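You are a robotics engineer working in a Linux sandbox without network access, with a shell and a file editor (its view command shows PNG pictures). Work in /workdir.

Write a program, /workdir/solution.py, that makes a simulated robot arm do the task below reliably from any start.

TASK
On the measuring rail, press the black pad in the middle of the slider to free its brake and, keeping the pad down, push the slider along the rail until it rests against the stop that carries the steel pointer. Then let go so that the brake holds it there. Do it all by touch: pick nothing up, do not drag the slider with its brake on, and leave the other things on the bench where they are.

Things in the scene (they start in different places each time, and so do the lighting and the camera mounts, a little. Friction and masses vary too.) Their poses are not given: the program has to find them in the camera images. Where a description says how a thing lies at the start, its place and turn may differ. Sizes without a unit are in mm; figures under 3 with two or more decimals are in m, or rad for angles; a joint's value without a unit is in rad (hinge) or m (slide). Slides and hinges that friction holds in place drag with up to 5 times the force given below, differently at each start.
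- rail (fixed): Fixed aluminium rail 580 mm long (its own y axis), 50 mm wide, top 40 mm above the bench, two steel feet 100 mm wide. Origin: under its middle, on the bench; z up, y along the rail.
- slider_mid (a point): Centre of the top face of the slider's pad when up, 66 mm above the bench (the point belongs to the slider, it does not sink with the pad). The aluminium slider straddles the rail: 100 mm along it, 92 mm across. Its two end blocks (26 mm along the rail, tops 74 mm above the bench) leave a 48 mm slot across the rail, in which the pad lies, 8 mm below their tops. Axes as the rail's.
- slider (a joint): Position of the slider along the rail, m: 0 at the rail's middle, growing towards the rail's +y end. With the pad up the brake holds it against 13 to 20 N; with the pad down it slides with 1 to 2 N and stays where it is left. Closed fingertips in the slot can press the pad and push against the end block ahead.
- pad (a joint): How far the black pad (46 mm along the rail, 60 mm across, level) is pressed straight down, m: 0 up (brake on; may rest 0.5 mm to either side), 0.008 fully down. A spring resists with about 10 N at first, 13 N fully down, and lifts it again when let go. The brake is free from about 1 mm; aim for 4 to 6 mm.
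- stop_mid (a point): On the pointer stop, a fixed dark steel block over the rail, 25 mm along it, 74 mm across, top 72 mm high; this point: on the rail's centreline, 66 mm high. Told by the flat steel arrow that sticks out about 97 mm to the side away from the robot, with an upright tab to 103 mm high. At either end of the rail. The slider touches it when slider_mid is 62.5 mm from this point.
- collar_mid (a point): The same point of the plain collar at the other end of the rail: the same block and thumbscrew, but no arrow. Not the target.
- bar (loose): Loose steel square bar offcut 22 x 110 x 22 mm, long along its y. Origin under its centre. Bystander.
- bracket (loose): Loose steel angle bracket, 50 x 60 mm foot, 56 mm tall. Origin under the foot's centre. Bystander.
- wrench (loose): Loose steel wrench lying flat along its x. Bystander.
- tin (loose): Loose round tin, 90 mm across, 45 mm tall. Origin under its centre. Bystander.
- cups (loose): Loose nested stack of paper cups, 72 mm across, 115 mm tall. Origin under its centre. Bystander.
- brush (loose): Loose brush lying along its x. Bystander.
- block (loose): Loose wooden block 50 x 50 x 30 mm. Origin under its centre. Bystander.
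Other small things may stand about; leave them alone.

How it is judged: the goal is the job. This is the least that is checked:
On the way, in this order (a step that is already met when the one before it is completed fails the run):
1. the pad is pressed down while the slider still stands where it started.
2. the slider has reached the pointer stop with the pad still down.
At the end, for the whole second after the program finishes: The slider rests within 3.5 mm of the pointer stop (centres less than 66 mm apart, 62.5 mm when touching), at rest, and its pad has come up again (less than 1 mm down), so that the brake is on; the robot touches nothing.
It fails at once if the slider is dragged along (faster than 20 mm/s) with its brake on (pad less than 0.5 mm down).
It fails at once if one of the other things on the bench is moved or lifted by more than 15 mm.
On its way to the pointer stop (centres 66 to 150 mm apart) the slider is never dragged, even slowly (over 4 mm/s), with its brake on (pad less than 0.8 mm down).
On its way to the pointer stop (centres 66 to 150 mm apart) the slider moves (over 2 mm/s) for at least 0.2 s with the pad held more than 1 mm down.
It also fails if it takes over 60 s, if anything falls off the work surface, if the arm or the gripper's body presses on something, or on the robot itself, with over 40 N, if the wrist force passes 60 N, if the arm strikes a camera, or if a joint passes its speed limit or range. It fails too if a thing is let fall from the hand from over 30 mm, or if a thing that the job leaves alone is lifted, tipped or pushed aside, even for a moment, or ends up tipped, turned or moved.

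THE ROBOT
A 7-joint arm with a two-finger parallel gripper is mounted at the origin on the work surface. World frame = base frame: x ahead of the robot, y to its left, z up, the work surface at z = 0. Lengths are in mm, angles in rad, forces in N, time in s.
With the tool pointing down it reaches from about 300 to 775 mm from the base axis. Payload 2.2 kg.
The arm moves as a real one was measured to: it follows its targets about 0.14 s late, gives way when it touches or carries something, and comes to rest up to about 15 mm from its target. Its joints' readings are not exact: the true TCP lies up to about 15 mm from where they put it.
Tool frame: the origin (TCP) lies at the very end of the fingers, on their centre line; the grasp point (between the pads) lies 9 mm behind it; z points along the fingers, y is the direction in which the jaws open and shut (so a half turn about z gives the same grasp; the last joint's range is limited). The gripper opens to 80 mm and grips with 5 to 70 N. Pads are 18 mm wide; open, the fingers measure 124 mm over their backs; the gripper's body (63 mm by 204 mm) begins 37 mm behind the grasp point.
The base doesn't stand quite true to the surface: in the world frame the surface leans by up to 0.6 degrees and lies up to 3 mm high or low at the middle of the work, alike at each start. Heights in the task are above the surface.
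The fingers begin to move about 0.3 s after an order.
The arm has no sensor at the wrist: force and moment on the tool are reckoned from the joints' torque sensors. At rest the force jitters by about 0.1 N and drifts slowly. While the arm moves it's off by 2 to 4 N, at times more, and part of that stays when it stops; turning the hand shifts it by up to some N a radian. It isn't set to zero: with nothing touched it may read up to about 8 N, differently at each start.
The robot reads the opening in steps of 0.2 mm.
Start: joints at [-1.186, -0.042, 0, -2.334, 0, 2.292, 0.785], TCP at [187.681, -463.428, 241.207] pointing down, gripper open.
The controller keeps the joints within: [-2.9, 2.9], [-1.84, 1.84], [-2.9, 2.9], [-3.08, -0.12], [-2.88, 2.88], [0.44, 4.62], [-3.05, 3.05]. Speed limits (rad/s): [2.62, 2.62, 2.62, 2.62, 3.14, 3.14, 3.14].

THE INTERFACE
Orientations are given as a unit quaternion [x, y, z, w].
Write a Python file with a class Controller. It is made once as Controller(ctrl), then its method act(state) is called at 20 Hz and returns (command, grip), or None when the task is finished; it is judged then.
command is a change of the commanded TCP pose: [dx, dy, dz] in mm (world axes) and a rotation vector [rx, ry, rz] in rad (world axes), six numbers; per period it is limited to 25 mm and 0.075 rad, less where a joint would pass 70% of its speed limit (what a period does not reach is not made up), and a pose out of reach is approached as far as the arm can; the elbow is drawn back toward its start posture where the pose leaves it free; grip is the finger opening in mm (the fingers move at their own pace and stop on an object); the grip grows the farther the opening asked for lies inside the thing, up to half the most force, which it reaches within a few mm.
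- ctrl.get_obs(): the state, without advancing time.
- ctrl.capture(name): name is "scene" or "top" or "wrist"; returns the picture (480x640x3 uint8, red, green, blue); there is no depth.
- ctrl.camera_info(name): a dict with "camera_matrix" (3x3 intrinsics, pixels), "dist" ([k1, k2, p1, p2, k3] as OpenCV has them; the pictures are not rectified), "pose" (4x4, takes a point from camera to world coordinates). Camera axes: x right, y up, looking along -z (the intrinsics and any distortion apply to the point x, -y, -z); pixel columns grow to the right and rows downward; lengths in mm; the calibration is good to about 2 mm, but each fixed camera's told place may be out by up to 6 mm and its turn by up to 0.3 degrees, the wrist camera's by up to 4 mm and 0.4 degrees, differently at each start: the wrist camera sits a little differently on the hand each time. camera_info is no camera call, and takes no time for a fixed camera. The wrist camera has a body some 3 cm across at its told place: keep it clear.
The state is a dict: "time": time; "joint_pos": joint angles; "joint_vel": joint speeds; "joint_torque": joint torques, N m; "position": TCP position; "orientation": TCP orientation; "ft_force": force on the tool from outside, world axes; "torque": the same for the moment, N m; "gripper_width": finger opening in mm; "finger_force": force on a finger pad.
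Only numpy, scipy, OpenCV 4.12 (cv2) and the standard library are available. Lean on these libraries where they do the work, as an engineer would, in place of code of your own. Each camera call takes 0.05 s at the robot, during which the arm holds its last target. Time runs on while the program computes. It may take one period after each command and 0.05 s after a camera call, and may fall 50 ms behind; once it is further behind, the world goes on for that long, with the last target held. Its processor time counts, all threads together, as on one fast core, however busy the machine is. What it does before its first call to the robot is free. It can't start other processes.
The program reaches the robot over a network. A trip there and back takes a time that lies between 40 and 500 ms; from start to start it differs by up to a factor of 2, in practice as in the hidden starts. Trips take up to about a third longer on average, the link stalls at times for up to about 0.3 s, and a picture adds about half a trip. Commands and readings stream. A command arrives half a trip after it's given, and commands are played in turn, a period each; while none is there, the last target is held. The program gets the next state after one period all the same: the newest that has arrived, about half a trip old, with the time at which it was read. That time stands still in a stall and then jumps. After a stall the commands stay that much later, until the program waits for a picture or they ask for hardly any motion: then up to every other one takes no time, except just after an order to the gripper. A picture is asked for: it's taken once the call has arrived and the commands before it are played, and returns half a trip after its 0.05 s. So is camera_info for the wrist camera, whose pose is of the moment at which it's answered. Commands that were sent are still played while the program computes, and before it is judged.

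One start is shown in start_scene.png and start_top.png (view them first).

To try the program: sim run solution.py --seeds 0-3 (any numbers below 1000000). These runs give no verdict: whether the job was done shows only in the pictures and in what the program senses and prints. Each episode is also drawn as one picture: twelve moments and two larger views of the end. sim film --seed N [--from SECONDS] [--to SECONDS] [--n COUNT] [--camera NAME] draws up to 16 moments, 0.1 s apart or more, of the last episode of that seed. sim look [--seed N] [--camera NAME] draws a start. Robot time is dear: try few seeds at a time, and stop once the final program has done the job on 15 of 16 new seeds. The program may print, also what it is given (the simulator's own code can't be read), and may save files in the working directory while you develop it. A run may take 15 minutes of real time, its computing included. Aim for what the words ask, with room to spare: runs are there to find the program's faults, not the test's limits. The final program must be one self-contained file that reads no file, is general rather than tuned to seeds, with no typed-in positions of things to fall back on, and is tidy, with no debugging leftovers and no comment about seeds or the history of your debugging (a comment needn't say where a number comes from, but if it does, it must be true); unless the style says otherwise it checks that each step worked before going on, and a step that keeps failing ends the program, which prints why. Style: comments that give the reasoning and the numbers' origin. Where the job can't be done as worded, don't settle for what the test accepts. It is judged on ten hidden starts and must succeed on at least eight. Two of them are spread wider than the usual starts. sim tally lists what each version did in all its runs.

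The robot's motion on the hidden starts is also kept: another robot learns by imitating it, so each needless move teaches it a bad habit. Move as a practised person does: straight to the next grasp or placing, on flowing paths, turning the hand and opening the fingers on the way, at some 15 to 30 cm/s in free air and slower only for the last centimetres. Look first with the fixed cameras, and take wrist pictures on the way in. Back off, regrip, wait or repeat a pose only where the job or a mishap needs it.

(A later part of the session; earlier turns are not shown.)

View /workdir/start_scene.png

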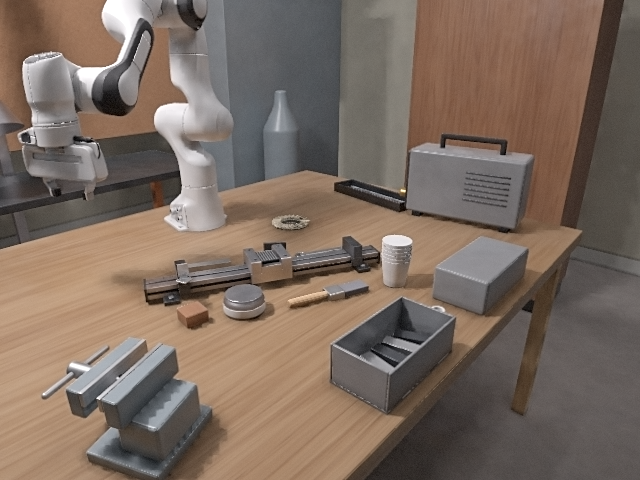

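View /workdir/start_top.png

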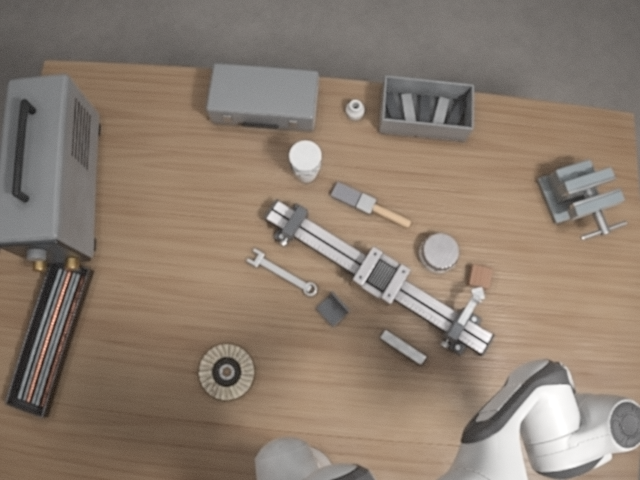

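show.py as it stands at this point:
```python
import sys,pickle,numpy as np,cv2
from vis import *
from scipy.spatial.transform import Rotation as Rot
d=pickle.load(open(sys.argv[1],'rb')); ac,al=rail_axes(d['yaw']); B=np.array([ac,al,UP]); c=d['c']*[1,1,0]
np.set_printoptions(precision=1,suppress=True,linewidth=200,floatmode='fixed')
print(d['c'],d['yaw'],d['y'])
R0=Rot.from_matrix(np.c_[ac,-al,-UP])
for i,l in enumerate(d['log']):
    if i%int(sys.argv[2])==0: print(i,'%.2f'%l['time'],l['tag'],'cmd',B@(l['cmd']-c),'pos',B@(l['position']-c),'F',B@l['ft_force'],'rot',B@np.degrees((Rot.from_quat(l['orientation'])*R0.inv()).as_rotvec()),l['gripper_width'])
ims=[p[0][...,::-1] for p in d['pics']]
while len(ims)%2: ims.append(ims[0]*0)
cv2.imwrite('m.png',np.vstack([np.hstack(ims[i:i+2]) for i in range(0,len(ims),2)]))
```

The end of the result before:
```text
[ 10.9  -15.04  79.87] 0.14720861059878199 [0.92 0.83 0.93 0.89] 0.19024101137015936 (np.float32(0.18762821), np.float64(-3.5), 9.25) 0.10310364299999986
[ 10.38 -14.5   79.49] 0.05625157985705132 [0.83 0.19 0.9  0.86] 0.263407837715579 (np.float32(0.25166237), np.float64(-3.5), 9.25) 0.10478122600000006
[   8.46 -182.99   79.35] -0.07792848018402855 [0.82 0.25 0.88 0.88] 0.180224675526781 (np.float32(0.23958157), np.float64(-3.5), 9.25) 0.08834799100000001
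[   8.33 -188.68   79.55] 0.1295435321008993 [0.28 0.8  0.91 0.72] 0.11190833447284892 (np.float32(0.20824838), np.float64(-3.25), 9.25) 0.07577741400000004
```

```bash
cd /workdir; cat > solution.py <<'E'
"""Press the slider's brake pad, push the slider to the pointer stop, and let go.

1. The top camera gives the slider, the rail's direction and the pointer's place on the rail.
2. The hand travels to the slider, closing and turning on the way. One wrist picture then gives
   the slider relative to the fingertips, which cancels the errors of top camera and joints.
3. The fingertips go down into the slot, press the pad and carry the slider along until they
   feel the stop. The arm is soft, so forces are made by placing its target beyond the contact.
4. The hand lifts off, and a wrist picture confirms that the slider stands at the stop.

Units: mm, N, s, rad. The rail's frame is (across: away from the robot, along, up).
"""
from collections import deque

import cv2
import numpy as np
from scipy.ndimage import uniform_filter1d
from scipy.spatial.transform import Rotation

PERIOD = 0.05
UP = np.array([0.0, 0.0, 1.0])

# From the task's description.
RAIL_TOP, PAD_TOP, BLOCK_TOP = 40.0, 66.0, 74.0
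TOUCHING = 62.5     # slider's centre to stop's centre when they touch
PAD_DEPTH = 5.5     # the deep side of the advised 4 to 6 mm: only too shallow does harm
PAD_FORCE = 12.0    # the spring (10 N up, 13 N at 8 mm) at that depth

# Measured in rectified wrist pictures: the four screw heads on the slider's end blocks.
SCREWS = np.array([[across, along] for across in (-31.0, 31.0) for along in (-37.0, 37.0)])
SCREW_RADIUS, SCREW_TOP = 4.0, 75.0

HOVER = 60.0        # fingertips over the screws for a picture: they hide none, and clear the cups
ATTEMPTS = 3


class Failure(Exception):
    """A step did not work; the message says why."""


# ---------------------------------------------------------------- pictures

def rail_axes(yaw):
    """Unit vectors across and along a rail that is turned by yaw from the world's y axis."""
    return np.array([np.cos(yaw), np.sin(yaw), 0.0]), np.array([-np.sin(yaw), np.cos(yaw), 0.0])


def sample(image, camera, points):
    """Brightness and woodiness (red over blue: about 0 on metal) at a grid of world points."""
    pose, matrix = camera["pose"], camera["camera_matrix"]
    local = (points - pose[:3, 3]) @ pose[:3, :3]
    xy = local[..., :2] * [1, -1] / -local[..., 2:]
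    # These lenses distort only radially, and cv2.projectPoints is slow on whole grids.
    k1, k2, _, _, k3 = camera["dist"]
    r2 = xy[..., :1] ** 2 + xy[..., 1:] ** 2
    pixels = xy * (1 + r2 * (k1 + r2 * (k2 + r2 * k3))) * np.diag(matrix)[:2] + matrix[:2, 2]
    rgb = cv2.remap(image, pixels.astype(np.float32), None, cv2.INTER_LINEAR).astype(np.float32)
    light = rgb.mean(axis=2)
    return light, (rgb[..., 0] - rgb[..., 2]) / (light + 20)


def plan_view(image, camera, origin, yaw, rows, cols):
    """sample() on the level plane through origin; rows run across the rail, columns along it."""
    across, along = rail_axes(yaw)
    return sample(image, camera, origin + rows[:, None, None] * across + cols[:, None] * along)


def slider_templates(yaw, step):
    """Brightness and woodiness of the slider on its rail from above, at step mm a pixel."""
    grid = np.arange(-73, 74) * step / 3
    across = np.abs(grid[:, None] * np.cos(yaw) + grid * np.sin(yaw))
    along = np.abs(grid * np.cos(yaw) - grid[:, None] * np.sin(yaw))
    metal = (((across < 46) & (along < 50)) | (across < 25)).astype(np.float32)
    light = np.where((across < 30) & (along < 24), np.float32(-1.2), metal)
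    return [cv2.resize(t, (49, 49), interpolation=cv2.INTER_AREA) for t in (light, 1 - metal)]


def find_slider(image, camera):
    """The slider's centre and rough yaw in the top picture: a black pad in bright, grey metal."""
    step = 3.0
    xs, ys = np.arange(200, 860, step), np.arange(-520, 520, step)    # the arm's reach
    maps = plan_view(image, camera, SCREW_TOP * UP, 0.0, xs, ys)
    matches = []
    for yaw in np.radians(np.arange(-90, 90, 6)):
        scores = [cv2.matchTemplate(m, t, cv2.TM_CCOEFF_NORMED)
                  for m, t in zip(maps, slider_templates(yaw, step))]
        _, score, _, (col, row) = cv2.minMaxLoc(np.minimum(*scores))
        matches.append((score, yaw, xs[row + 24], ys[col + 24]))
    score, yaw, x, y = max(matches)
    if score < 0.5:     # in sample pictures the slider scored over 0.6, all else under 0.5
        raise Failure(f"no slider in the top picture (best match {score:.2f})")
    return np.array([x, y, SCREW_TOP]), yaw


def find_rail_yaw(image, camera, slider, yaw):
    """The rail's exact yaw, from the dark groove that runs down its middle."""
    rows, cols = np.arange(-50, 51.0), np.arange(-300, 301.0, 6)
    light, _ = plan_view(image, camera, np.r_[slider[:2], RAIL_TOP], yaw, rows, cols)
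    groove = np.minimum(light[:-16], light[16:]) - light[8:-8]
    contrast = groove.max(axis=0)
    seen = (contrast > 0.4 * np.percentile(contrast, 80)) & (np.abs(cols) > 60)
    along, across = cols[seen], rows[8:-8][groove.argmax(axis=0)][seen]
    # Vote for a line first: stops, shadows and things beyond the rail's ends give stray points.
    slopes, offsets = np.mgrid[-0.12:0.121:0.004, -15:16].reshape(2, -1, 1)
    near = np.abs(across - slopes * along - offsets) < 2.5
    on_line = near[near.sum(axis=1).argmax()]
    if on_line.sum() < 30:      # about 65 points of groove lie open to view
        raise Failure("no rail under the slider in the top picture")
    return yaw - np.arctan(np.polyfit(along[on_line], across[on_line], 1)[0])


def find_pointer(image, camera, slider, yaw):
    """Signed distance along the rail from the slider to the pointer, in the top picture.

    The arrow is the only narrow grey strip with wood on both sides 42 to 80 mm beyond the rail's
    centreline. Colour is used, since shadows on the rail look just like the dark stops.
    """
    cols = np.arange(-450, 451.0)
    _, wood = plan_view(image, camera, slider, yaw, np.arange(42, 81.0), cols)
    profile = uniform_filter1d(wood.mean(axis=0), 15)
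    contrast = (np.minimum(profile[:-52], profile[52:]) - profile[26:-26]) / np.median(profile)
    cols = cols[26:-26]
    contrast[np.abs(cols) < TOUCHING - 5] = 0
    if contrast.max() < 0.4:    # in sample pictures the arrow gave 0.57 to 1, all else under 0.4
        raise Failure("no pointer beside the rail in the top picture")
    return cols[contrast.argmax()]


def ring_response(light, radius):
    """How well (0 to 1) edges form a circle about each pixel, be it darker or brighter inside."""
    light = cv2.GaussianBlur(np.log(light + 10), None, 1.0)
    gx, gy = cv2.Sobel(light, -1, 1, 0, scale=1 / 8), cv2.Sobel(light, -1, 0, 1, scale=1 / 8)
    norm = gx * gx + gy * gy + 0.02 ** 2
    y, x = np.mgrid[-12:13, -12:13].astype(np.float32)
    ring = np.exp(-(np.hypot(x, y) - radius) ** 2 / 2)
    ring /= ring.sum()
    # Doubled angles make an edge's polarity irrelevant and let straight brush marks cancel.
    twice = 2 * np.arctan2(y, x)
    return (cv2.filter2D((gx * gx - gy * gy) / norm, -1, ring * np.cos(twice))
            + cv2.filter2D(2 * gx * gy / norm, -1, ring * np.sin(twice)))


def find_screws(image, camera, guess, yaw):
    """The centre of the slider's four screw heads in a wrist picture, within 40 mm of guess."""
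    step, margin = 0.5, 100
    grid = np.arange(-90, 90 + step, step)
    rings = ring_response(plan_view(image, camera, guess, yaw, grid, grid)[0], SCREW_RADIUS / step)
    tolerant = cv2.dilate(rings, np.ones((5, 5)))
    end = len(grid) - margin
    best, places = -np.inf, None
    for scale in np.arange(0.84, 1.19, 0.02):       # the guessed height may be 25 mm out
        for turn in np.radians(np.arange(-4, 5)):
            c, s = np.cos(turn), np.sin(turn)
            spots = np.rint(scale / step * SCREWS @ [[c, s], [-s, c]]).astype(int)
            total = sum(tolerant[margin + i:end + i, margin + j:end + j] for i, j in spots)
            _, score, _, (col, row) = cv2.minMaxLoc(total)
            if score > best:
                best, places = score, spots + [margin + row, margin + col]

    model, seen = [], []
    for screw, (i, j) in zip(SCREWS, places):
        _, peak, _, (col, row) = cv2.minMaxLoc(rings[i - 3:i + 4, j - 3:j + 4])
        if peak > 0.4:      # screws in view give about 0.8, hidden ones under 0.3
            rows, cols = slice(i + row - 5, i + row), slice(j + col - 5, j + col)
            weight = np.maximum(rings[rows, cols] - 0.6 * peak, 0)
            model.append(complex(*screw))
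            seen.append(complex(grid[rows] @ weight.sum(axis=1), grid[cols] @ weight.sum(axis=0))
                        / weight.sum())
    if len(seen) < 3:
        raise Failure("the slider's screws are not in the wrist picture")
    # A complex line fit is a similarity; its scale tells how far along the ray the screws lie.
    gain, shift = np.polyfit(model, seen, 1)
    across, along = rail_axes(yaw)
    eye = camera["pose"][:3, 3]
    return eye + (guess + shift.real * across + shift.imag * along - eye) / abs(gain)


def find_fingertips(image, camera, hand):
    """How far along the jaws' direction the shut fingertips appear from the TCP.

    This is the camera's mounting error (up to 4 mm) in the one direction where room is short:
    the fingertips are 30 mm thick and the slot 48 mm. The black finger pads show as a dark band
    about 19 mm wide on the fingers' side faces, 9 mm in front of the TCP.
    """
    ys, zs = np.arange(-22, 22.1, 0.25), np.arange(-15, -3, 0.5)
    face = np.stack(np.broadcast_arrays(9.0, ys, zs[:, None]), axis=-1)
    light, _ = sample(image, camera, hand[:3, 3] + face @ hand[:3, :3].T)
    slope = np.median(np.gradient(cv2.GaussianBlur(np.log(light + 10), None, 1.5), axis=1), axis=0)
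    falling, rising = np.maximum(-slope, 0), np.maximum(slope, 0)
    _, offset = max((falling[i - half] * rising[i + half], ys[i])
                    for i in np.flatnonzero(np.abs(ys) <= 6) for half in range(33, 42))
    return offset


def find_gap(image, camera, slider, yaw, side):
    """The gap between slider and pointer stop, by the arrow's head in a wrist picture."""
    cols = np.arange(TOUCHING - 30, TOUCHING + 50, 0.5)
    _, wood = plan_view(image, camera, slider, yaw, np.arange(72, 88.0), side * cols)
    return 0.0


# ---------------------------------------------------------------- the arm

# The arm's modified Denavit-Hartenberg table (a, d in m, alpha in quarter turns) and flange to TCP.
LINKS = [(0, 0.333, 0), (0, 0, -1), (0, 0.316, 1), (0.0825, 0, 1), (-0.0825, 0.384, -1), (0, 0, 1),
         (0.088, 0.2192, 1)]
JOINT_STIFFNESS = np.diag([40.0, 30, 50, 25, 35, 25, 10])
TOOL_STIFFNESS = np.diag([400.0, 400, 400, 15, 15, 15])


def jacobian(joints):
    frame, frames = np.eye(4), []
    for (a, d, alpha), angle in zip(LINKS, joints):
        link = np.eye(4)
        link[:3, :3] = Rotation.from_euler("XZ", [alpha * np.pi / 2, angle]).as_matrix()
        link[:3, 3] = [a, 0, 0] + d * link[:3, 2]
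        frame = frame @ link
        frames.append(frame)
    return np.array([np.r_[np.cross(f[:3, 2], frame[:3, 3] - f[:3, 3]), f[:3, 2]] for f in frames]).T


def compliance(joints):
    """mm that the target must lie beyond the TCP for each N that the TCP exerts (3 x 3)."""
    jac = jacobian(joints)
    return 1000 * jac[:3] @ np.linalg.solve(JOINT_STIFFNESS + jac.T @ TOOL_STIFFNESS @ jac, jac[:3].T)


def ease(u):
    u = np.clip(u, 0, 1)
    return u * u * (3 - 2 * u)


def progress(distance, speed, ramp):
    """Shares of a move, one a period: steady at speed, with smooth ramps of ramp seconds."""
    duration = max(distance / speed, ramp) + ramp
    times = np.arange(PERIOD / 2, duration, PERIOD)
    pace = ease(times / ramp) * ease((duration - times) / ramp)
    return np.cumsum(pace) / pace.sum()


class Controller:
    def __init__(self, ctrl):
        self.ctrl = ctrl
        self.history = deque(maxlen=60)
        self.job = self.run()

    def act(self, state):
        self.state = state
        if not self.history or state["time"] > self.history[-1]["time"]:
            self.history.append(state)
        try:
            return next(self.job), 0.0      # the fingers stay shut throughout
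        except StopIteration:
            return None
        except Failure as failure:
            print(f"Gave up: {failure}")
            return None

    def command(self, target, turn=None):
        """The command that takes the arm's target to the given place and orientation."""
        turn = self.turn if turn is None else turn
        change = np.r_[target - self.target, (turn * self.turn.inv()).as_rotvec()]
        self.target, self.turn = target, turn
        return change

    def recent(self, key, seconds):
        return np.array([s[key] for s in self.history if s["time"] >= self.state["time"] - seconds])

    def hand_pose(self):
        state = self.ctrl.get_obs()
        pose = np.eye(4)
        pose[:3, :3] = Rotation.from_quat(state["orientation"]).as_matrix()
        pose[:3, 3] = state["position"]
        return pose

    def run(self):
        self.target = self.state["position"].copy()
        self.turn = Rotation.from_quat(self.state["orientation"])
        slider, to_stop = self.survey()
        self.side = np.sign(to_stop)
        self.ahead = self.side * self.along
        travel = abs(to_stop) - TOUCHING
        yield from self.travel_to(slider + HOVER * UP - 8 * self.across)
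        slider = self.look(slider)
        yield from self.press(slider)
        yield from self.push(travel)
        yield from self.release()
        self.look(slider + travel * self.ahead)

    def survey(self):
        camera = self.ctrl.camera_info("top")
        image = self.ctrl.capture("top")
        slider, yaw = find_slider(image, camera)
        self.yaw = find_rail_yaw(image, camera, slider, yaw)
        self.across, self.along = rail_axes(self.yaw)
        self.wrist = self.ctrl.camera_info("wrist")
        self.mount = np.linalg.inv(self.hand_pose()) @ self.wrist["pose"]
        return slider, find_pointer(image, camera, slider, self.yaw)

    def travel_to(self, goal):
        start, first = self.target, self.turn
        last = Rotation.from_matrix(np.c_[self.across, -self.along, -UP])
        swing = (last * first.inv()).as_rotvec()
        for u in progress(np.linalg.norm(goal - start), 280, 0.6):
            yield self.command(start + u * (goal - start), Rotation.from_rotvec(ease(u / 0.95) * swing) * first)
        for _ in range(5):
            yield self.command(goal)

    def look(self, guess):
        image = self.ctrl.capture("wrist")
        hand = self.hand_pose()
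        camera = dict(self.wrist, pose=hand @ self.mount)
        slider = find_screws(image, camera, guess, self.yaw)
        return slider - find_fingertips(image, camera, hand) * hand[:3, 1]

    def press(self, slider):
        start = self.target
        pad = slider - (SCREW_TOP - PAD_TOP) * UP
        lag = start - self.ctrl.get_obs()["position"]
        shift = (pad + lag - start) * [1, 1, 0]
        n = 18
        for i in range(1, n + 1):
            u = i / n
            drop = (start[2] - pad[2] - 10)
            # cubic: ends at 40 mm/s
            z = drop * ease(u) + (u ** 3 - u ** 2) * 40 * n * PERIOD
            yield self.command(start + shift * ease(u / 0.7) - z * UP)
        for i in range(5):
            yield self.command(self.target - 2 * UP)
        start = self.target
        load = compliance(self.state["joint_pos"]) @ (-PAD_FORCE * UP) - PAD_DEPTH * UP
        for i in range(1, 13):
            yield self.command(start + load * i / 12)
        for i in range(14):
            yield self.command(self.target)
        self.line = self.state["position"].copy()

    def push(self, travel):
        start = self.target
        c0 = compliance(self.state["joint_pos"]) @ (-PAD_FORCE * UP)
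        for u in progress(travel + 20, 90, 0.5):
            c = compliance(self.state["joint_pos"]) @ (-PAD_FORCE * UP)
            yield self.command(start + u * (travel + 25) * self.ahead + c - c0)
        for i in range(14):
            yield self.command(self.target)

    def release(self):
        start = self.target
        here = self.state["position"] + 2 * self.ahead + 6 * UP
        for i in range(1, 11):
            yield self.command(start + (here - start) * ease(i / 10))
        for u in progress(HOVER, 150, 0.3):
            yield self.command(here + u * (HOVER + 10) * UP)
        for _ in range(5):
            yield self.command(self.target)
E
cat > dev.py <<'E'

import pickle, os, time as _t
_Base=Controller
class _Spy:
    def __init__(s,c,o): s.c=c; s.o=o
    def get_obs(s): return s.c.get_obs()
    def camera_info(s,n):
        r=s.c.camera_info(n); s.o.infos[n]=r; return r
    def capture(s,n):
        im=s.c.capture(n); s.o.pics.append((n,im,s.c.get_obs(),len(s.o.log))); return im
class Controller(_Base):
    def __init__(s,c):
        s.log=[];s.pics=[];s.infos={};s.looks=[];s.raw=c; _Base.__init__(s,_Spy(c,s))
    def look(s,*a,**k):
        r=_Base.look(s,*a,**k); s.looks.append(r); return r
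    def act(s,st):
        r=_Base.act(s,st)
        g=s.job; tag=[]
        while g is not None and getattr(g,'gi_frame',None): tag.append(g.gi_code.co_name); g=g.gi_yieldfrom
        s.log.append(dict(st,cmd=np.array(s.target),tag='/'.join(tag[1:])))
        if r is None:
            d={k:v for k,v in vars(s).items() if k not in('ctrl','job','raw')}
            f='/workdir/data/r_%d.pkl'%(len(os.listdir('/workdir/data'))*100000+os.getpid()%100000); pickle.dump(d,open(f,'wb')); print(f)
        return r
E
cat > show.py <<'E'
import sys,pickle,numpy as np,cv2
from scipy.spatial.transform import Rotation as Rot
np.set_printoptions(precision=1,suppress=True,linewidth=200,floatmode='fixed',formatter={'float':lambda x:'%6.1f'%x})
ims=[]
for f in sys.argv[2:]:
    d=pickle.load(open(f,'rb')); B=np.array([d['across'],d['ahead'],[0,0,1]]); c=np.array(d['looks'][0][0] if isinstance(d['looks'][0],tuple) else d['looks'][0])-[0,0,9]
    print(f,c,np.degrees(d['yaw']),d['side'],d['looks'][1:])
    k=[p[3] for p in d['pics'] if p[0]=='wrist'][0]
    F0=d['log'][k+1]['ft_force']
    for i,l in enumerate(d['log']):
        if i>k-4 and i%int(sys.argv[1])==0: print(i,'%5.2f'%l['time'],l['tag'][:9].ljust(9),'cmd',B@(l['cmd']-c),'pos',B@(l['position']-c),'F',B@(l['ft_force']-F0))
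    w=[p[1][...,::-1] for p in d['pics'] if p[0]=='wrist']; ims+=[w[0],w[-1]]
cv2.imwrite('m.png',np.vstack([np.hstack(ims[i:i+2]) for i in range(0,len(ims),2)]))
E
cat solution.py dev.py > run_dev.py; sim run run_dev.py --seeds 1-3; python3 show.py 3 data/r_*
```

View /workdir/m.png

```text
seed 1: ran (13.32 s)
  peaks (forces smoothed over 0.04 s; joint_speed as a share of its limit): {'wrist_N': 19.55, 'joint_speed': 0.18}
  printed:
    /workdir/data/r_504041.pkl
seed 2: ran (12.14 s, 0.05 s of it while the program computed)
  peaks (forces smoothed over 0.04 s; joint_speed as a share of its limit): {'wrist_N': 21.81, 'joint_speed': 0.19}
  printed:
    /workdir/data/r_304042.pkl
seed 3: ran (13.04 s, 0.05 s of it while the program computed)
  peaks (forces smoothed over 0.04 s; joint_speed as a share of its limit): {'wrist_N': 16.12, 'joint_speed': 0.19}
  printed:
    /workdir/data/r_404045.pkl
seed 1 drawn, picture: /workdir/pics/film_6_1.png
seed 2 drawn, picture: /workdir/pics/film_6_2.png
seed 3 drawn, picture: /workdir/pics/film_6_3.png
3 run
data/r_304042.pkl [ 490.2   -6.4   70.0] -26.786245021120177 -1.0 [array([ 421.7, -137.1,   77.4])]
54  3.07 travel_to cmd [  -9.7   -5.2   65.0] pos [ -19.0    1.1   68.0] F [  -2.3   -0.2   -0.5]
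57  3.21 press     cmd [  -9.4   -5.1   64.6] pos [ -16.8   -4.4   65.0] F [  -1.6   -0.1   -0.3]
60  3.63 press     cmd [  -6.3   -4.7   59.5] pos [ -14.6   -2.4   64.2] F [  -0.1   -0.5    0.8]
63  3.79 press     cmd [  -1.3   -4.0   49.8] pos [ -14.4   -2.2   64.2] F [  -0.8   -0.1    1.4]
66  3.92 press     cmd [   3.1   -3.3   37.9] pos [ -13.2   -1.3   63.1] F [  -1.8   -0.3    1.8]
69  4.08 press     cmd [   4.7   -3.1   25.6] pos [  -9.9   -0.2   57.6] F [  -0.3   -1.4    1.5]
72  4.22 press     cmd [   4.7   -3.1   15.0] pos [  -5.6    1.0   46.8] F [  -2.2   -1.2    0.7]
75  4.38 press     cmd [   4.7   -3.1    8.0] pos [  -2.4    1.6   32.3] F [   0.4   -1.0    0.8]
78  4.53 press     cmd [   4.7   -3.1    2.0] pos [  -1.7    1.2   19.4] F [  -3.1    0.6    1.9]
81  4.68 press     cmd [   3.8   -2.7   -4.0] pos [  -1.6    0.5   10.2] F [  -1.4    1.3    0.4]
84  4.83 press     cmd [   2.5   -2.1   -9.9] pos [  -1.4    0.1    4.4] F [  -1.1   -0.8   -0.3]
87  4.97 press     cmd [   1.2   -1.6  -15.9] pos [  -1.3    0.2    0.1] F [  -5.0    1.3    9.0]
90  5.13 press     cmd [  -0.1   -1.0  -21.9] pos [  -1.3    0.1   -0.3] F [  -6.1    1.6    9.8]
93  5.28 press     cmd [  -0.5   -0.8  -23.9] pos [  -1.3    0.1   -0.8] F [  -6.7    1.7   10.7]
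96  5.43 press     cmd [  -0.5   -0.8  -23.9] pos [  -1.4    0.1   -3.2] F [  -7.5    1.0   12.5]
99  5.58 press     cmd [  -0.5   -0.8  -23.9] pos [  -1.4    0.1   -5.9] F [  -8.0    1.4   12.6]
102  5.73 press     cmd [  -0.5   -0.8  -23.9] pos [  -1.4    0.0   -6.3] F [  -6.9    1.8   13.3]
105  5.88 press     cmd [  -0.5   -0.8  -23.9] pos [  -1.4    0.0   -6.4] F [  -7.0    1.9   13.8]
108  6.03 push      cmd [  -0.5    0.2  -23.9] pos [  -1.3   -0.0   -6.5] F [  -7.4    1.2   13.8]
111  6.18 push      cmd [  -0.5    6.1  -23.9] pos [  -1.3   -0.0   -6.6] F [  -7.6    0.8   13.5]
114  6.33 push      cmd [  -0.5   17.7  -23.9] pos [  -1.3    0.0   -6.6] F [  -6.4    0.4   13.4]
117  6.48 push      cmd [  -0.5   31.6  -23.9] pos [  -1.3    0.3   -6.9] F [  -8.3   -2.8   12.7]
120  6.63 push      cmd [  -0.6   45.5  -23.8] pos [  -1.3    1.3   -7.6] F [  -9.0   -5.9   13.7]
123  6.78 push      cmd [  -0.6   59.4  -23.8] pos [  -1.2    7.3   -8.0] F [  -9.1   -6.2   18.5]
126  6.93 push      cmd [  -0.6   73.1  -23.6] pos [  -1.2   19.3   -8.0] F [ -11.7   -6.7   18.2]
129  7.08 push      cmd [  -0.7   86.9  -23.4] pos [  -1.2   34.6   -8.1] F [ -11.4   -4.8   17.3]
132  7.22 push      cmd [  -0.8  100.7  -23.3] pos [  -1.2   48.3   -8.2] F [ -11.8   -6.0   18.3]
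135  7.39 push      cmd [  -0.8  114.4  -23.1] pos [  -1.2   65.2   -8.3] F [ -10.5   -7.5   17.3]
138  7.53 push      cmd [  -0.9  128.1  -23.0] pos [  -1.2   78.6   -8.4] F [  -9.6   -4.7   18.2]
141  7.68 push      cmd [  -0.9  141.9  -22.8] pos [  -1.2   92.7   -8.5] F [ -10.9   -4.7   18.1]
144  7.83 push      cmd [  -1.0  155.5  -22.7] pos [  -1.3  106.9   -8.5] F [  -9.8   -6.1   19.1]
147  7.98 push      cmd [  -1.0  166.0  -22.6] pos [  -1.3  121.2   -8.6] F [  -9.6   -5.3   19.2]
150  8.13 push      cmd [  -1.0  170.7  -22.5] pos [  -1.3  135.3   -8.7] F [ -11.7   -5.8   18.6]
153  8.28 push      cmd [  -1.1  171.2  -22.5] pos [  -1.4  147.7   -8.7] F [ -10.3   -4.7   18.5]
156  8.43 push      cmd [  -1.1  171.2  -22.5] pos [  -0.6  150.7   -8.6] F [  -6.6   -9.4   12.4]
159  8.57 push      cmd [  -1.1  171.2  -22.5] pos [  -0.6  150.7   -8.6] F [  -6.5   -9.2   12.0]
162  8.72 push      cmd [  -1.1  171.2  -22.5] pos [  -0.6  150.7   -8.6] F [  -6.5   -9.2   12.1]
165  8.89 push      cmd [  -1.1  171.2  -22.5] pos [  -0.6  150.7   -8.6] F [  -6.4   -9.4   12.3]
168  9.03 release   cmd [  -1.0  169.2  -20.4] pos [  -0.6  150.7   -8.6] F [  -6.5   -9.5   11.9]
171  9.18 release   cmd [  -0.8  161.9  -12.6] pos [  -0.6  150.7   -8.6] F [  -6.2   -9.6   12.1]
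174  9.33 release   cmd [  -0.6  154.6   -4.7] pos [  -0.6  150.7   -8.6] F [  -6.2   -8.8   12.1]
177  9.48 release   cmd [  -0.6  152.7   -2.4] pos [  -0.4  150.4   -7.8] F [  -8.9   -3.3   12.3]
180  9.62 release   cmd [  -0.6  152.7    7.7] pos [  -0.4  150.2   -4.6] F [  -9.8   -1.5   11.8]
183  9.78 release   cmd [  -0.6  152.7   32.4] pos [  -0.4  150.2   -0.3] F [  -3.8   -0.8    0.3]
186  9.93 release   cmd [  -0.6  152.7   57.1] pos [  -0.1  151.7   -0.2] F [  -2.4    0.5   -2.5]
189 10.08 release   cmd [  -0.6  152.7   67.2] pos [   0.1  152.9    3.8] F [  -2.1   -0.4   -3.9]
192 10.23 release   cmd [  -0.6  152.7   67.4] pos [   2.8  153.4   23.0] F [  -1.8    1.3   -1.8]
195 10.38 release   cmd [  -0.6  152.7   67.4] pos [   5.2  154.0   48.7] F [  -2.7   -0.7    0.4]
data/r_404045.pkl [ 558.7   40.8   72.2] 7.402498193890798 -1.0 [array([ 577.8, -127.6,   80.0])]
60  3.52 travel_to cmd [ -18.6   -1.6   62.8] pos [ -30.6   -1.2   65.3] F [   1.7    0.8   -1.0]
63  4.09 press     cmd [ -17.1   -1.5   61.4] pos [ -21.8   -1.3   60.3] F [   0.0    0.0    0.0]
66  4.23 press     cmd [ -11.0   -1.2   54.9] pos [ -21.7   -1.7   60.3] F [   0.4    0.3    0.1]
69  4.38 press     cmd [  -3.4   -0.8   44.7] pos [ -21.7   -1.3   60.3] F [  -0.8    1.2    0.2]
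72  4.53 press     cmd [   2.2   -0.5   33.0] pos [ -20.7   -0.5   60.0] F [  -0.7    1.8    1.5]
75  4.68 press     cmd [   3.2   -0.5   21.5] pos [ -17.2   -0.4   56.4] F [  -0.6    1.5   -1.4]
78  4.84 press     cmd [   3.2   -0.5   12.3] pos [ -11.6   -0.5   47.1] F [   1.3    0.5    1.3]
81  4.97 press     cmd [   3.2   -0.5    6.0] pos [  -7.0   -0.5   35.9] F [  -0.9    0.3   -1.4]
84  5.12 press     cmd [   3.2   -0.5    0.0] pos [  -4.7   -0.5   22.3] F [   1.7    1.8   -0.9]
87  5.28 press     cmd [   1.9   -0.5   -6.5] pos [  -4.3   -0.5   11.7] F [   0.0    0.3   -1.6]
90  5.43 press     cmd [   0.6   -0.6  -13.0] pos [  -4.0   -0.3    5.0] F [   1.5    1.9   -0.6]
93  5.58 press     cmd [  -0.8   -0.7  -19.5] pos [  -4.0   -0.2    0.4] F [   2.3    0.9   -0.1]
96  5.72 press     cmd [  -2.1   -0.8  -26.0] pos [  -3.9   -0.1   -1.8] F [  -1.9    1.7    9.6]
99  5.89 press     cmd [  -2.1   -0.8  -26.0] pos [  -3.9   -0.1   -2.1] F [  -2.3    0.9    9.5]
102  6.04 press     cmd [  -2.1   -0.8  -26.0] pos [  -3.9   -0.2   -3.5] F [  -3.0   -0.7   10.5]
105  6.19 press     cmd [  -2.1   -0.8  -26.0] pos [  -3.9   -0.2   -6.5] F [  -2.3   -0.6   12.7]
108  6.33 press     cmd [  -2.1   -0.8  -26.0] pos [  -3.9   -0.2   -7.3] F [  -3.0    0.6   13.5]
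111  6.49 push      cmd [  -2.1   -0.8  -26.0] pos [  -3.8   -0.2   -7.4] F [  -3.1    0.3   13.6]
114  6.63 push      cmd [  -2.1    1.5  -26.0] pos [  -3.8   -0.3   -7.6] F [  -2.7   -0.7   14.4]
117  6.78 push      cmd [  -2.1    9.4  -26.0] pos [  -3.9   -0.3   -7.7] F [  -3.4   -0.1   14.7]
120  6.94 push      cmd [  -2.1   22.3  -26.0] pos [  -3.9   -0.2   -7.8] F [  -4.4   -0.9   14.0]
123  7.09 push      cmd [  -2.1   36.1  -26.0] pos [  -3.9    0.0   -7.9] F [  -4.3   -2.5   14.3]
126  7.24 push      cmd [  -2.1   50.0  -26.0] pos [  -3.9    0.6   -7.9] F [  -2.6   -5.6   12.9]
129  7.32 push      cmd [  -2.1   63.8  -26.0] pos [  -3.9    2.6   -7.9] F [  -4.6   -7.1   11.5]
132  7.53 push      cmd [  -2.1   77.6  -26.0] pos [  -4.2   18.3   -7.8] F [  -0.8   -5.9   12.5]
135  7.67 push      cmd [  -2.0   91.3  -26.1] pos [  -4.3   30.4   -7.2] F [  -0.8   -7.3   13.7]
138  7.82 push      cmd [  -2.0  105.1  -26.1] pos [  -4.4   42.6   -6.3] F [  -1.2   -6.5   11.4]
141  7.97 push      cmd [  -2.0  118.8  -26.2] pos [  -4.6   57.1   -5.7] F [  -1.4   -7.2    9.8]
144  8.12 push      cmd [  -2.0  132.5  -26.2] pos [  -4.7   70.9   -6.0] F [  -3.6   -6.2   11.0]
147  8.29 push      cmd [  -2.0  146.2  -26.3] pos [  -4.8   86.4   -6.6] F [  -2.2   -6.1   11.0]
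150  8.44 push      cmd [  -1.9  160.0  -26.3] pos [  -4.9  100.2   -6.9] F [  -3.6   -7.1   11.0]
153  8.59 push      cmd [  -1.9  173.6  -26.4] pos [  -5.1  113.9   -6.9] F [  -1.8   -7.2   10.6]
156  8.74 push      cmd [  -1.8  184.6  -26.5] pos [  -5.2  127.7   -6.8] F [  -4.1   -9.0   11.4]
159  8.88 push      cmd [  -1.8  189.7  -26.6] pos [  -5.4  140.6   -6.9] F [  -2.9   -6.3   11.3]
162  9.04 push      cmd [  -1.7  190.3  -26.7] pos [  -5.5  155.0   -7.0] F [  -3.4   -6.5   10.0]
165  9.18 push      cmd [  -1.7  190.3  -26.7] pos [  -5.6  166.2   -7.2] F [  -3.4   -6.2   10.4]
168  9.34 push      cmd [  -1.7  190.3  -26.7] pos [  -5.4  171.8   -7.9] F [  -4.8   -8.4   10.8]
171  9.48 push      cmd [  -1.7  190.3  -26.7] pos [  -5.5  171.8   -8.4] F [  -4.3   -8.0   11.2]
174  9.64 push      cmd [  -1.7  190.3  -26.7] pos [  -5.5  171.8   -8.4] F [  -4.2   -8.2   11.2]
177  9.78 release   cmd [  -1.9  189.9  -26.0] pos [  -5.5  171.8   -8.4] F [  -4.2   -7.8   11.5]
180  9.94 release   cmd [  -3.1  184.5  -18.1] pos [  -5.5  171.8   -8.4] F [  -4.2   -7.6   11.7]
183 10.07 release   cmd [  -4.7  177.4   -7.6] pos [  -5.4  171.8   -8.4] F [  -4.2   -7.7   11.4]
186 10.23 release   cmd [  -5.5  173.8   -2.4] pos [  -5.4  171.8   -8.3] F [  -4.4   -7.0   11.4]
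189 10.38 release   cmd [  -5.5  173.8    2.5] pos [  -5.3  171.6   -7.1] F [  -5.3   -4.2    8.8]
192 10.53 release   cmd [  -5.5  173.8   23.9] pos [  -5.3  171.5   -2.0] F [  -2.8   -1.8    3.3]
195 10.68 release   cmd [  -5.5  173.8   49.9] pos [  -5.7  173.1   -1.3] F [   1.2    1.6   -2.7]
198 10.83 release   cmd [  -5.5  173.8   66.1] pos [  -5.5  174.3   -0.2] F [  -0.0    0.8   -1.3]
201 10.98 release   cmd [  -5.5  173.8   67.6] pos [  -3.5  175.4   12.7] F [   1.5    1.8   -2.1]
204 11.08 release   cmd [  -5.5  173.8   67.6] pos [  -1.9  176.4   29.5] F [   2.5    1.1   -1.6]
data/r_504041.pkl [ 559.7   22.8   71.2] 24.62947593050327 -1.0 [array([ 636.7, -152.3,   78.8])]
60  3.53 travel_to cmd [ -19.0  -18.4   63.8] pos [ -28.5  -22.4   65.7] F [   2.7    1.0   -1.4]
63  4.13 press     cmd [ -15.8  -15.7   60.7] pos [ -22.3  -19.5   61.7] F [   0.1    0.8   -0.3]
66  4.28 press     cmd [  -8.5   -9.5   52.5] pos [ -22.3  -19.6   61.7] F [  -0.1    0.4   -0.3]
69  4.43 press     cmd [  -1.0   -3.0   41.4] pos [ -22.3  -19.0   61.7] F [  -1.1    0.8   -1.2]
72  4.58 press     cmd [   3.4    0.6   29.3] pos [ -20.9  -16.6   61.3] F [  -0.8    1.3    0.6]
75  4.72 press     cmd [   3.5    0.8   18.2] pos [ -16.6  -12.5   57.1] F [  -0.3    1.0    0.2]
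78  4.86 press     cmd [   3.5    0.8   10.0] pos [ -11.2   -7.8   48.5] F [   0.4    3.6    1.3]
81  5.03 press     cmd [   3.5    0.8    4.0] pos [  -5.2   -3.2   32.6] F [   0.6    2.1    2.3]
84  5.17 press     cmd [   3.1    0.6   -2.2] pos [  -3.5   -2.3   19.6] F [  -0.2    1.6    0.9]
87  5.32 press     cmd [   1.9    0.1   -8.7] pos [  -3.0   -2.5   10.2] F [   0.9    1.2    1.7]
90  5.47 press     cmd [   0.7   -0.4  -15.2] pos [  -2.8   -2.5    4.2] F [  -0.7    2.6    0.8]
93  5.62 press     cmd [  -0.6   -1.0  -21.7] pos [  -2.9   -2.3   -0.3] F [  -3.4    1.1    8.7]
96  5.78 press     cmd [  -1.4   -1.3  -26.0] pos [  -2.8   -2.2   -0.8] F [  -5.5    0.1   11.5]
99  5.93 press     cmd [  -1.4   -1.3  -26.0] pos [  -2.7   -2.2   -1.2] F [  -5.7   -1.1   11.8]
102  6.08 press     cmd [  -1.4   -1.3  -26.0] pos [  -2.8   -2.3   -3.3] F [  -3.9   -0.1   13.1]
105  6.22 press     cmd [  -1.4   -1.3  -26.0] pos [  -2.7   -2.3   -6.5] F [  -5.4   -1.7   12.8]
108  6.35 press     cmd [  -1.4   -1.3  -26.0] pos [  -2.7   -2.3   -7.0] F [  -6.5   -2.1   12.7]
111  6.53 push      cmd [  -1.4   -1.0  -26.0] pos [  -2.7   -2.3   -7.1] F [  -5.2   -1.4   13.0]
114  6.68 push      cmd [  -1.4    3.0  -26.0] pos [  -2.7   -2.4   -7.2] F [  -4.5   -2.1   13.2]
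117  6.81 push      cmd [  -1.4   12.8  -26.0] pos [  -2.7   -2.4   -7.3] F [  -3.9   -1.9   13.5]
120  6.96 push      cmd [  -1.4   26.3  -26.0] pos [  -2.7   -2.3   -7.4] F [  -3.2   -2.6   13.7]
123  7.12 push      cmd [  -1.4   40.2  -26.0] pos [  -2.8   -2.1   -7.5] F [  -3.0   -4.7   13.7]
126  7.27 push      cmd [  -1.4   54.0  -26.1] pos [  -2.8    0.0   -7.0] F [  -3.5   -5.2   13.2]
129  7.42 push      cmd [  -1.3   67.7  -26.2] pos [  -2.9   10.1   -5.4] F [  -4.3   -5.8   12.5]
132  7.58 push      cmd [  -1.3   81.4  -26.3] pos [  -3.0   24.5   -5.3] F [  -2.2   -5.3   12.5]
135  7.72 push      cmd [  -1.2   95.2  -26.4] pos [  -3.1   38.4   -5.9] F [  -1.6   -4.4   13.9]
138  7.88 push      cmd [  -1.1  108.9  -26.6] pos [  -3.3   52.8   -6.1] F [  -1.8   -4.5   12.1]
141  8.02 push      cmd [  -1.1  122.6  -26.7] pos [  -3.4   65.8   -6.0] F [  -1.9   -4.5   12.6]
144  8.18 push      cmd [  -1.0  136.4  -26.9] pos [  -3.6   80.2   -6.0] F [  -1.9   -4.5   13.7]
147  8.30 push      cmd [  -1.0  150.1  -27.0] pos [  -3.7   91.5   -6.1] F [  -3.4   -3.8   13.3]
150  8.47 push      cmd [  -0.9  163.8  -27.2] pos [  -3.9  107.6   -6.2] F [  -2.9   -5.5   13.7]
153  8.62 push      cmd [  -0.8  177.6  -27.4] pos [  -4.0  121.4   -6.2] F [  -3.1   -6.8   14.1]
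156  8.78 push      cmd [  -0.7  191.3  -27.5] pos [  -4.2  135.2   -6.3] F [  -2.5   -6.4   12.3]
159  8.93 push      cmd [  -0.7  203.8  -27.7] pos [  -4.3  149.7   -6.3] F [  -3.5   -5.1   10.8]
162  9.05 push      cmd [  -0.6  211.2  -27.8] pos [  -4.4  160.5   -6.4] F [  -1.8   -5.1   13.5]
165  9.23 push      cmd [  -0.6  213.1  -28.0] pos [  -4.6  177.3   -6.5] F [  -2.4   -5.6   12.1]
168  9.37 push      cmd [  -0.5  213.1  -28.0] pos [  -4.7  188.6   -6.7] F [  -4.0   -3.9   12.8]
171  9.53 push      cmd [  -0.5  213.1  -28.0] pos [  -4.3  193.1   -8.5] F [  -4.5   -8.8   14.1]
174  9.67 push      cmd [  -0.5  213.1  -28.0] pos [  -4.3  193.2   -8.7] F [  -4.1   -8.7   14.9]
177  9.82 push      cmd [  -0.5  213.1  -28.0] pos [  -4.3  193.2   -8.7] F [  -4.4   -9.1   15.1]
180  9.97 push      cmd [  -0.5  213.1  -28.0] pos [  -4.3  193.2   -8.7] F [  -4.7   -9.1   14.9]
183 10.12 release   cmd [  -1.3  209.2  -22.6] pos [  -4.3  193.2   -8.7] F [  -4.8   -8.9   15.2]
186 10.27 release   cmd [  -3.0  201.5  -11.6] pos [  -4.3  193.2   -8.7] F [  -4.7   -8.5   14.8]
189 10.43 release   cmd [  -4.2  195.7   -3.4] pos [  -4.2  193.1   -8.7] F [  -4.8   -8.5   15.1]
192 10.57 release   cmd [  -4.3  195.2   -1.2] pos [  -4.2  193.2   -8.6] F [  -4.9   -8.1   14.4]
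195 10.72 release   cmd [  -4.3  195.2   14.9] pos [  -4.1  193.0   -5.1] F [  -6.3   -4.9   12.1]
198 10.88 release   cmd [  -4.3  195.2   41.0] pos [  -3.8  193.5    0.4] F [   2.7    2.3    1.2]
201 11.01 release   cmd [  -4.3  195.2   62.4] pos [  -4.4  194.5   -0.0] F [   1.7    2.2    0.1]
204 11.18 release   cmd [  -4.3  195.2   67.3] pos [  -3.3  196.0    5.1] F [   0.4    2.0    0.9]
207 11.32 release   cmd [  -4.3  195.2   67.3] pos [  -1.3  197.9   25.3] F [   0.4    0.8    0.0]
210 11.47           cmd [  -4.3  195.2   67.3] pos [  -0.7  198.9   50.3] F [   1.4    3.1    1.3]
```

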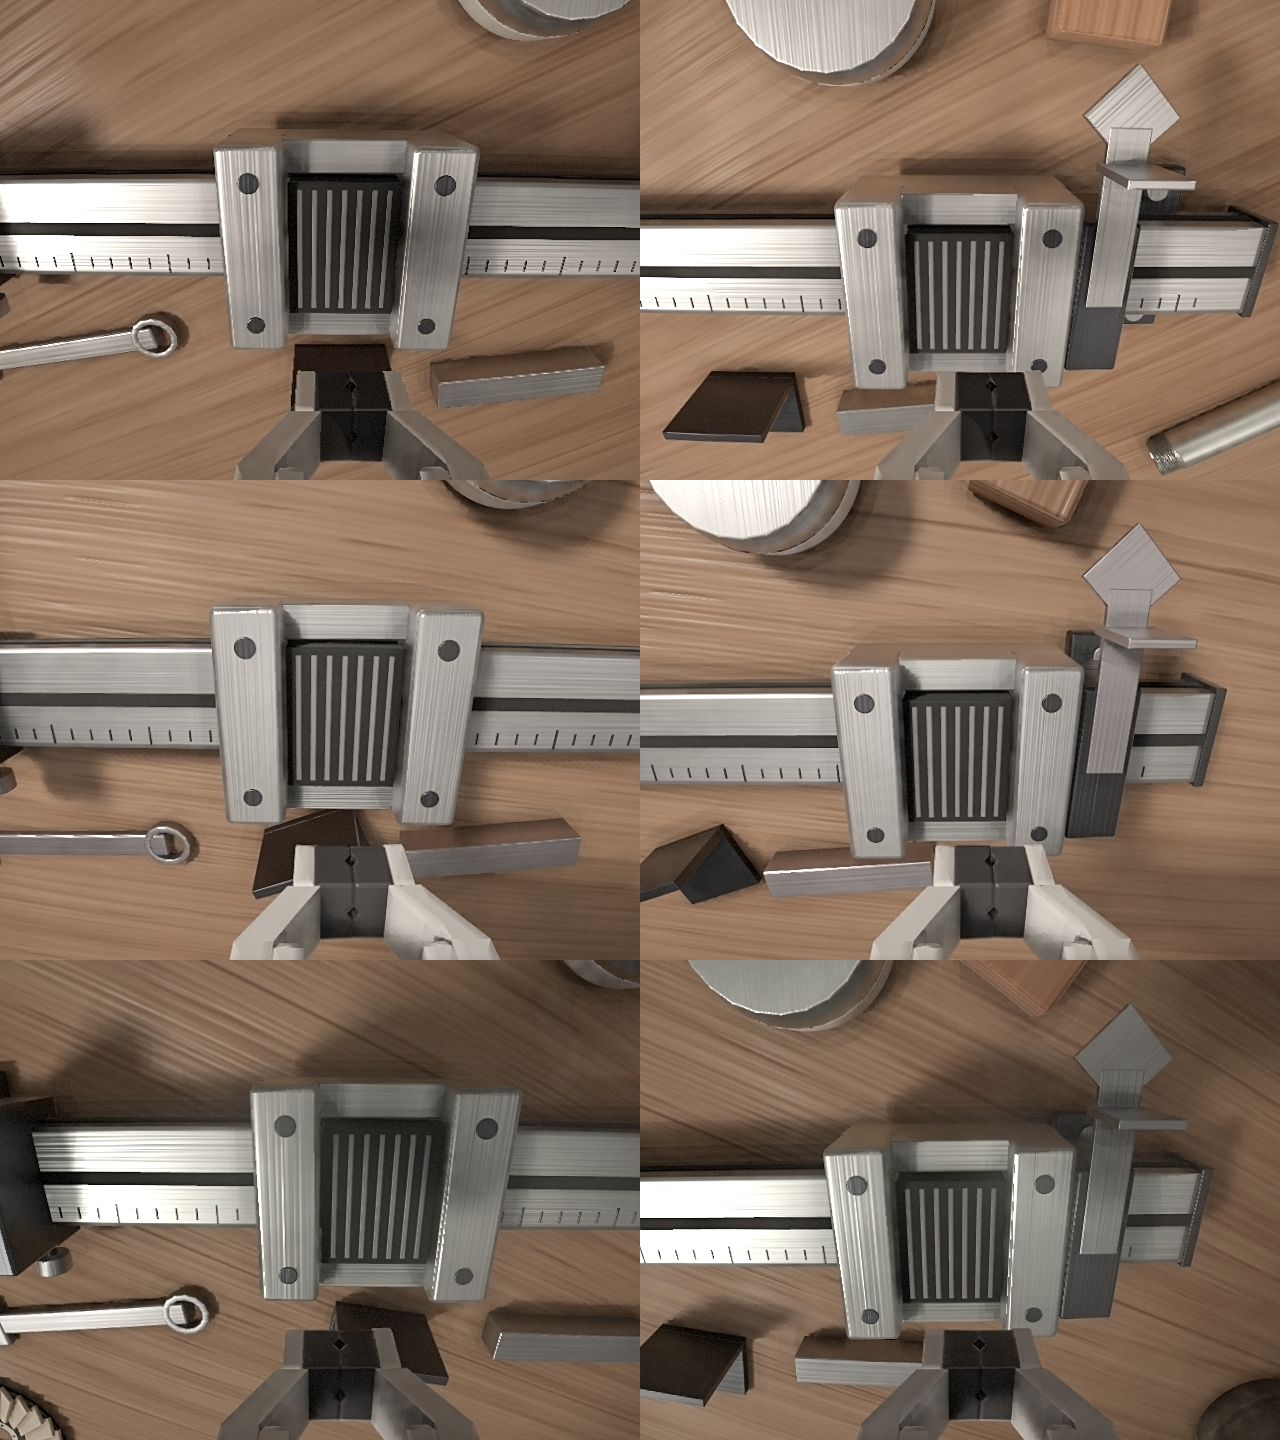

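```bash
cd /workdir; python3 - <<'E'
s=open('solution.py').read()
a=s.index('def find_pointer'); b=s.index('def ring_response')
s=s[:a]+'''def find_pointer(image, camera, slider, yaw):
    """Signed distance along the rail from the slider to the pointer, in the top picture.

    The arrow is the only narrow grey strip with wood on both sides 42 to 80 mm beyond the rail's
    centreline. Colour is used, since shadows on the rail look just like the dark stops.
    """
    cols = np.arange(-450, 451.0)
    contrasts = []
    # Both halves of the strip must be grey: a foot or a bystander reaches into only one of them.
    for rows in (np.arange(42, 61.0), np.arange(61, 80.0)):
        wood = uniform_filter1d(plan_view(image, camera, slider, yaw, rows, cols)[1].mean(axis=0), 15)
        contrasts.append((np.minimum(wood[:-56], wood[56:]) - wood[28:-28]) / np.median(wood))
    cols = cols[28:-28]
    contrast = np.where(np.abs(cols) > TOUCHING - 5, np.min(contrasts, axis=0), 0)
    if contrast.max() < 0.3:
        raise Failure("no pointer beside the rail in the top picture")
    peak = (np.abs(cols - cols[contrast.argmax()]) < 20) & (contrast > contrast.max() / 2)
    return np.average(cols[peak], weights=contrast[peak])


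'''+s[b:]
a=s.index('def find_gap'); b=s.index('# ---------------------------------------------------------------- the arm')
s=s[:a]+'''def find_gap(image, camera, slider, yaw, side):
    """The gap (up to 25 mm) between slider and pointer stop in a wrist picture.

    The stop's face lies in shade, so the gap is read off the arrow's head: it is centred on the
    stop, level with the screws, and shows grey against the wood from 72 to 84 mm out.
    """
    step = 0.5
    gaps = np.arange(-35, 60, step)
    _, wood = plan_view(image, camera, slider, yaw, np.arange(72, 85.0), side * (TOUCHING + gaps))
    slope = np.gradient(uniform_filter1d(wood.mean(axis=0), 9))
    falling, rising = np.maximum(-slope, 0), np.maximum(slope, 0)
    # The head's edges are slanted, so each is taken as a ramp 14 mm wide, 13 mm from the middle.
    falling, rising = uniform_filter1d(falling, 29), uniform_filter1d(rising, 29)
    head = np.minimum(falling[:-52], rising[52:]) * 29
    return gaps[26:-26], head, wood


'''+s[b:]
open('solution.py','w').write(s)
E
cat > t6.py <<'E'
import pickle,glob
from solution import *
np.set_printoptions(precision=2,suppress=True,linewidth=220)
V=[]
for f in sorted(glob.glob('data/r_*')):
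    d=pickle.load(open(f,'rb')); n,im,st,k=d['pics'][-1]
    h=np.eye(4);h[:3,:3]=Rotation.from_quat(st['orientation']).as_matrix();h[:3,3]=st['position']
    cam=dict(d['wrist'],pose=h@d['mount']); c=find_screws(im,cam,d['looks'][-1],d['yaw'])
    l,w=plan_view(im,cam,c,d['yaw'],np.arange(-50,115,.25),d['side']*np.arange(0,130,.25))
    V.append(np.vstack([l,np.clip(w*500,0,255)]))
cv2.imwrite('m.png',np.hstack(V).astype(np.uint8))
E
python3 t6.py; for s in $(seq 38 90); do sim look --seed $s --camera top >/dev/null; done
```

View /workdir/m.png

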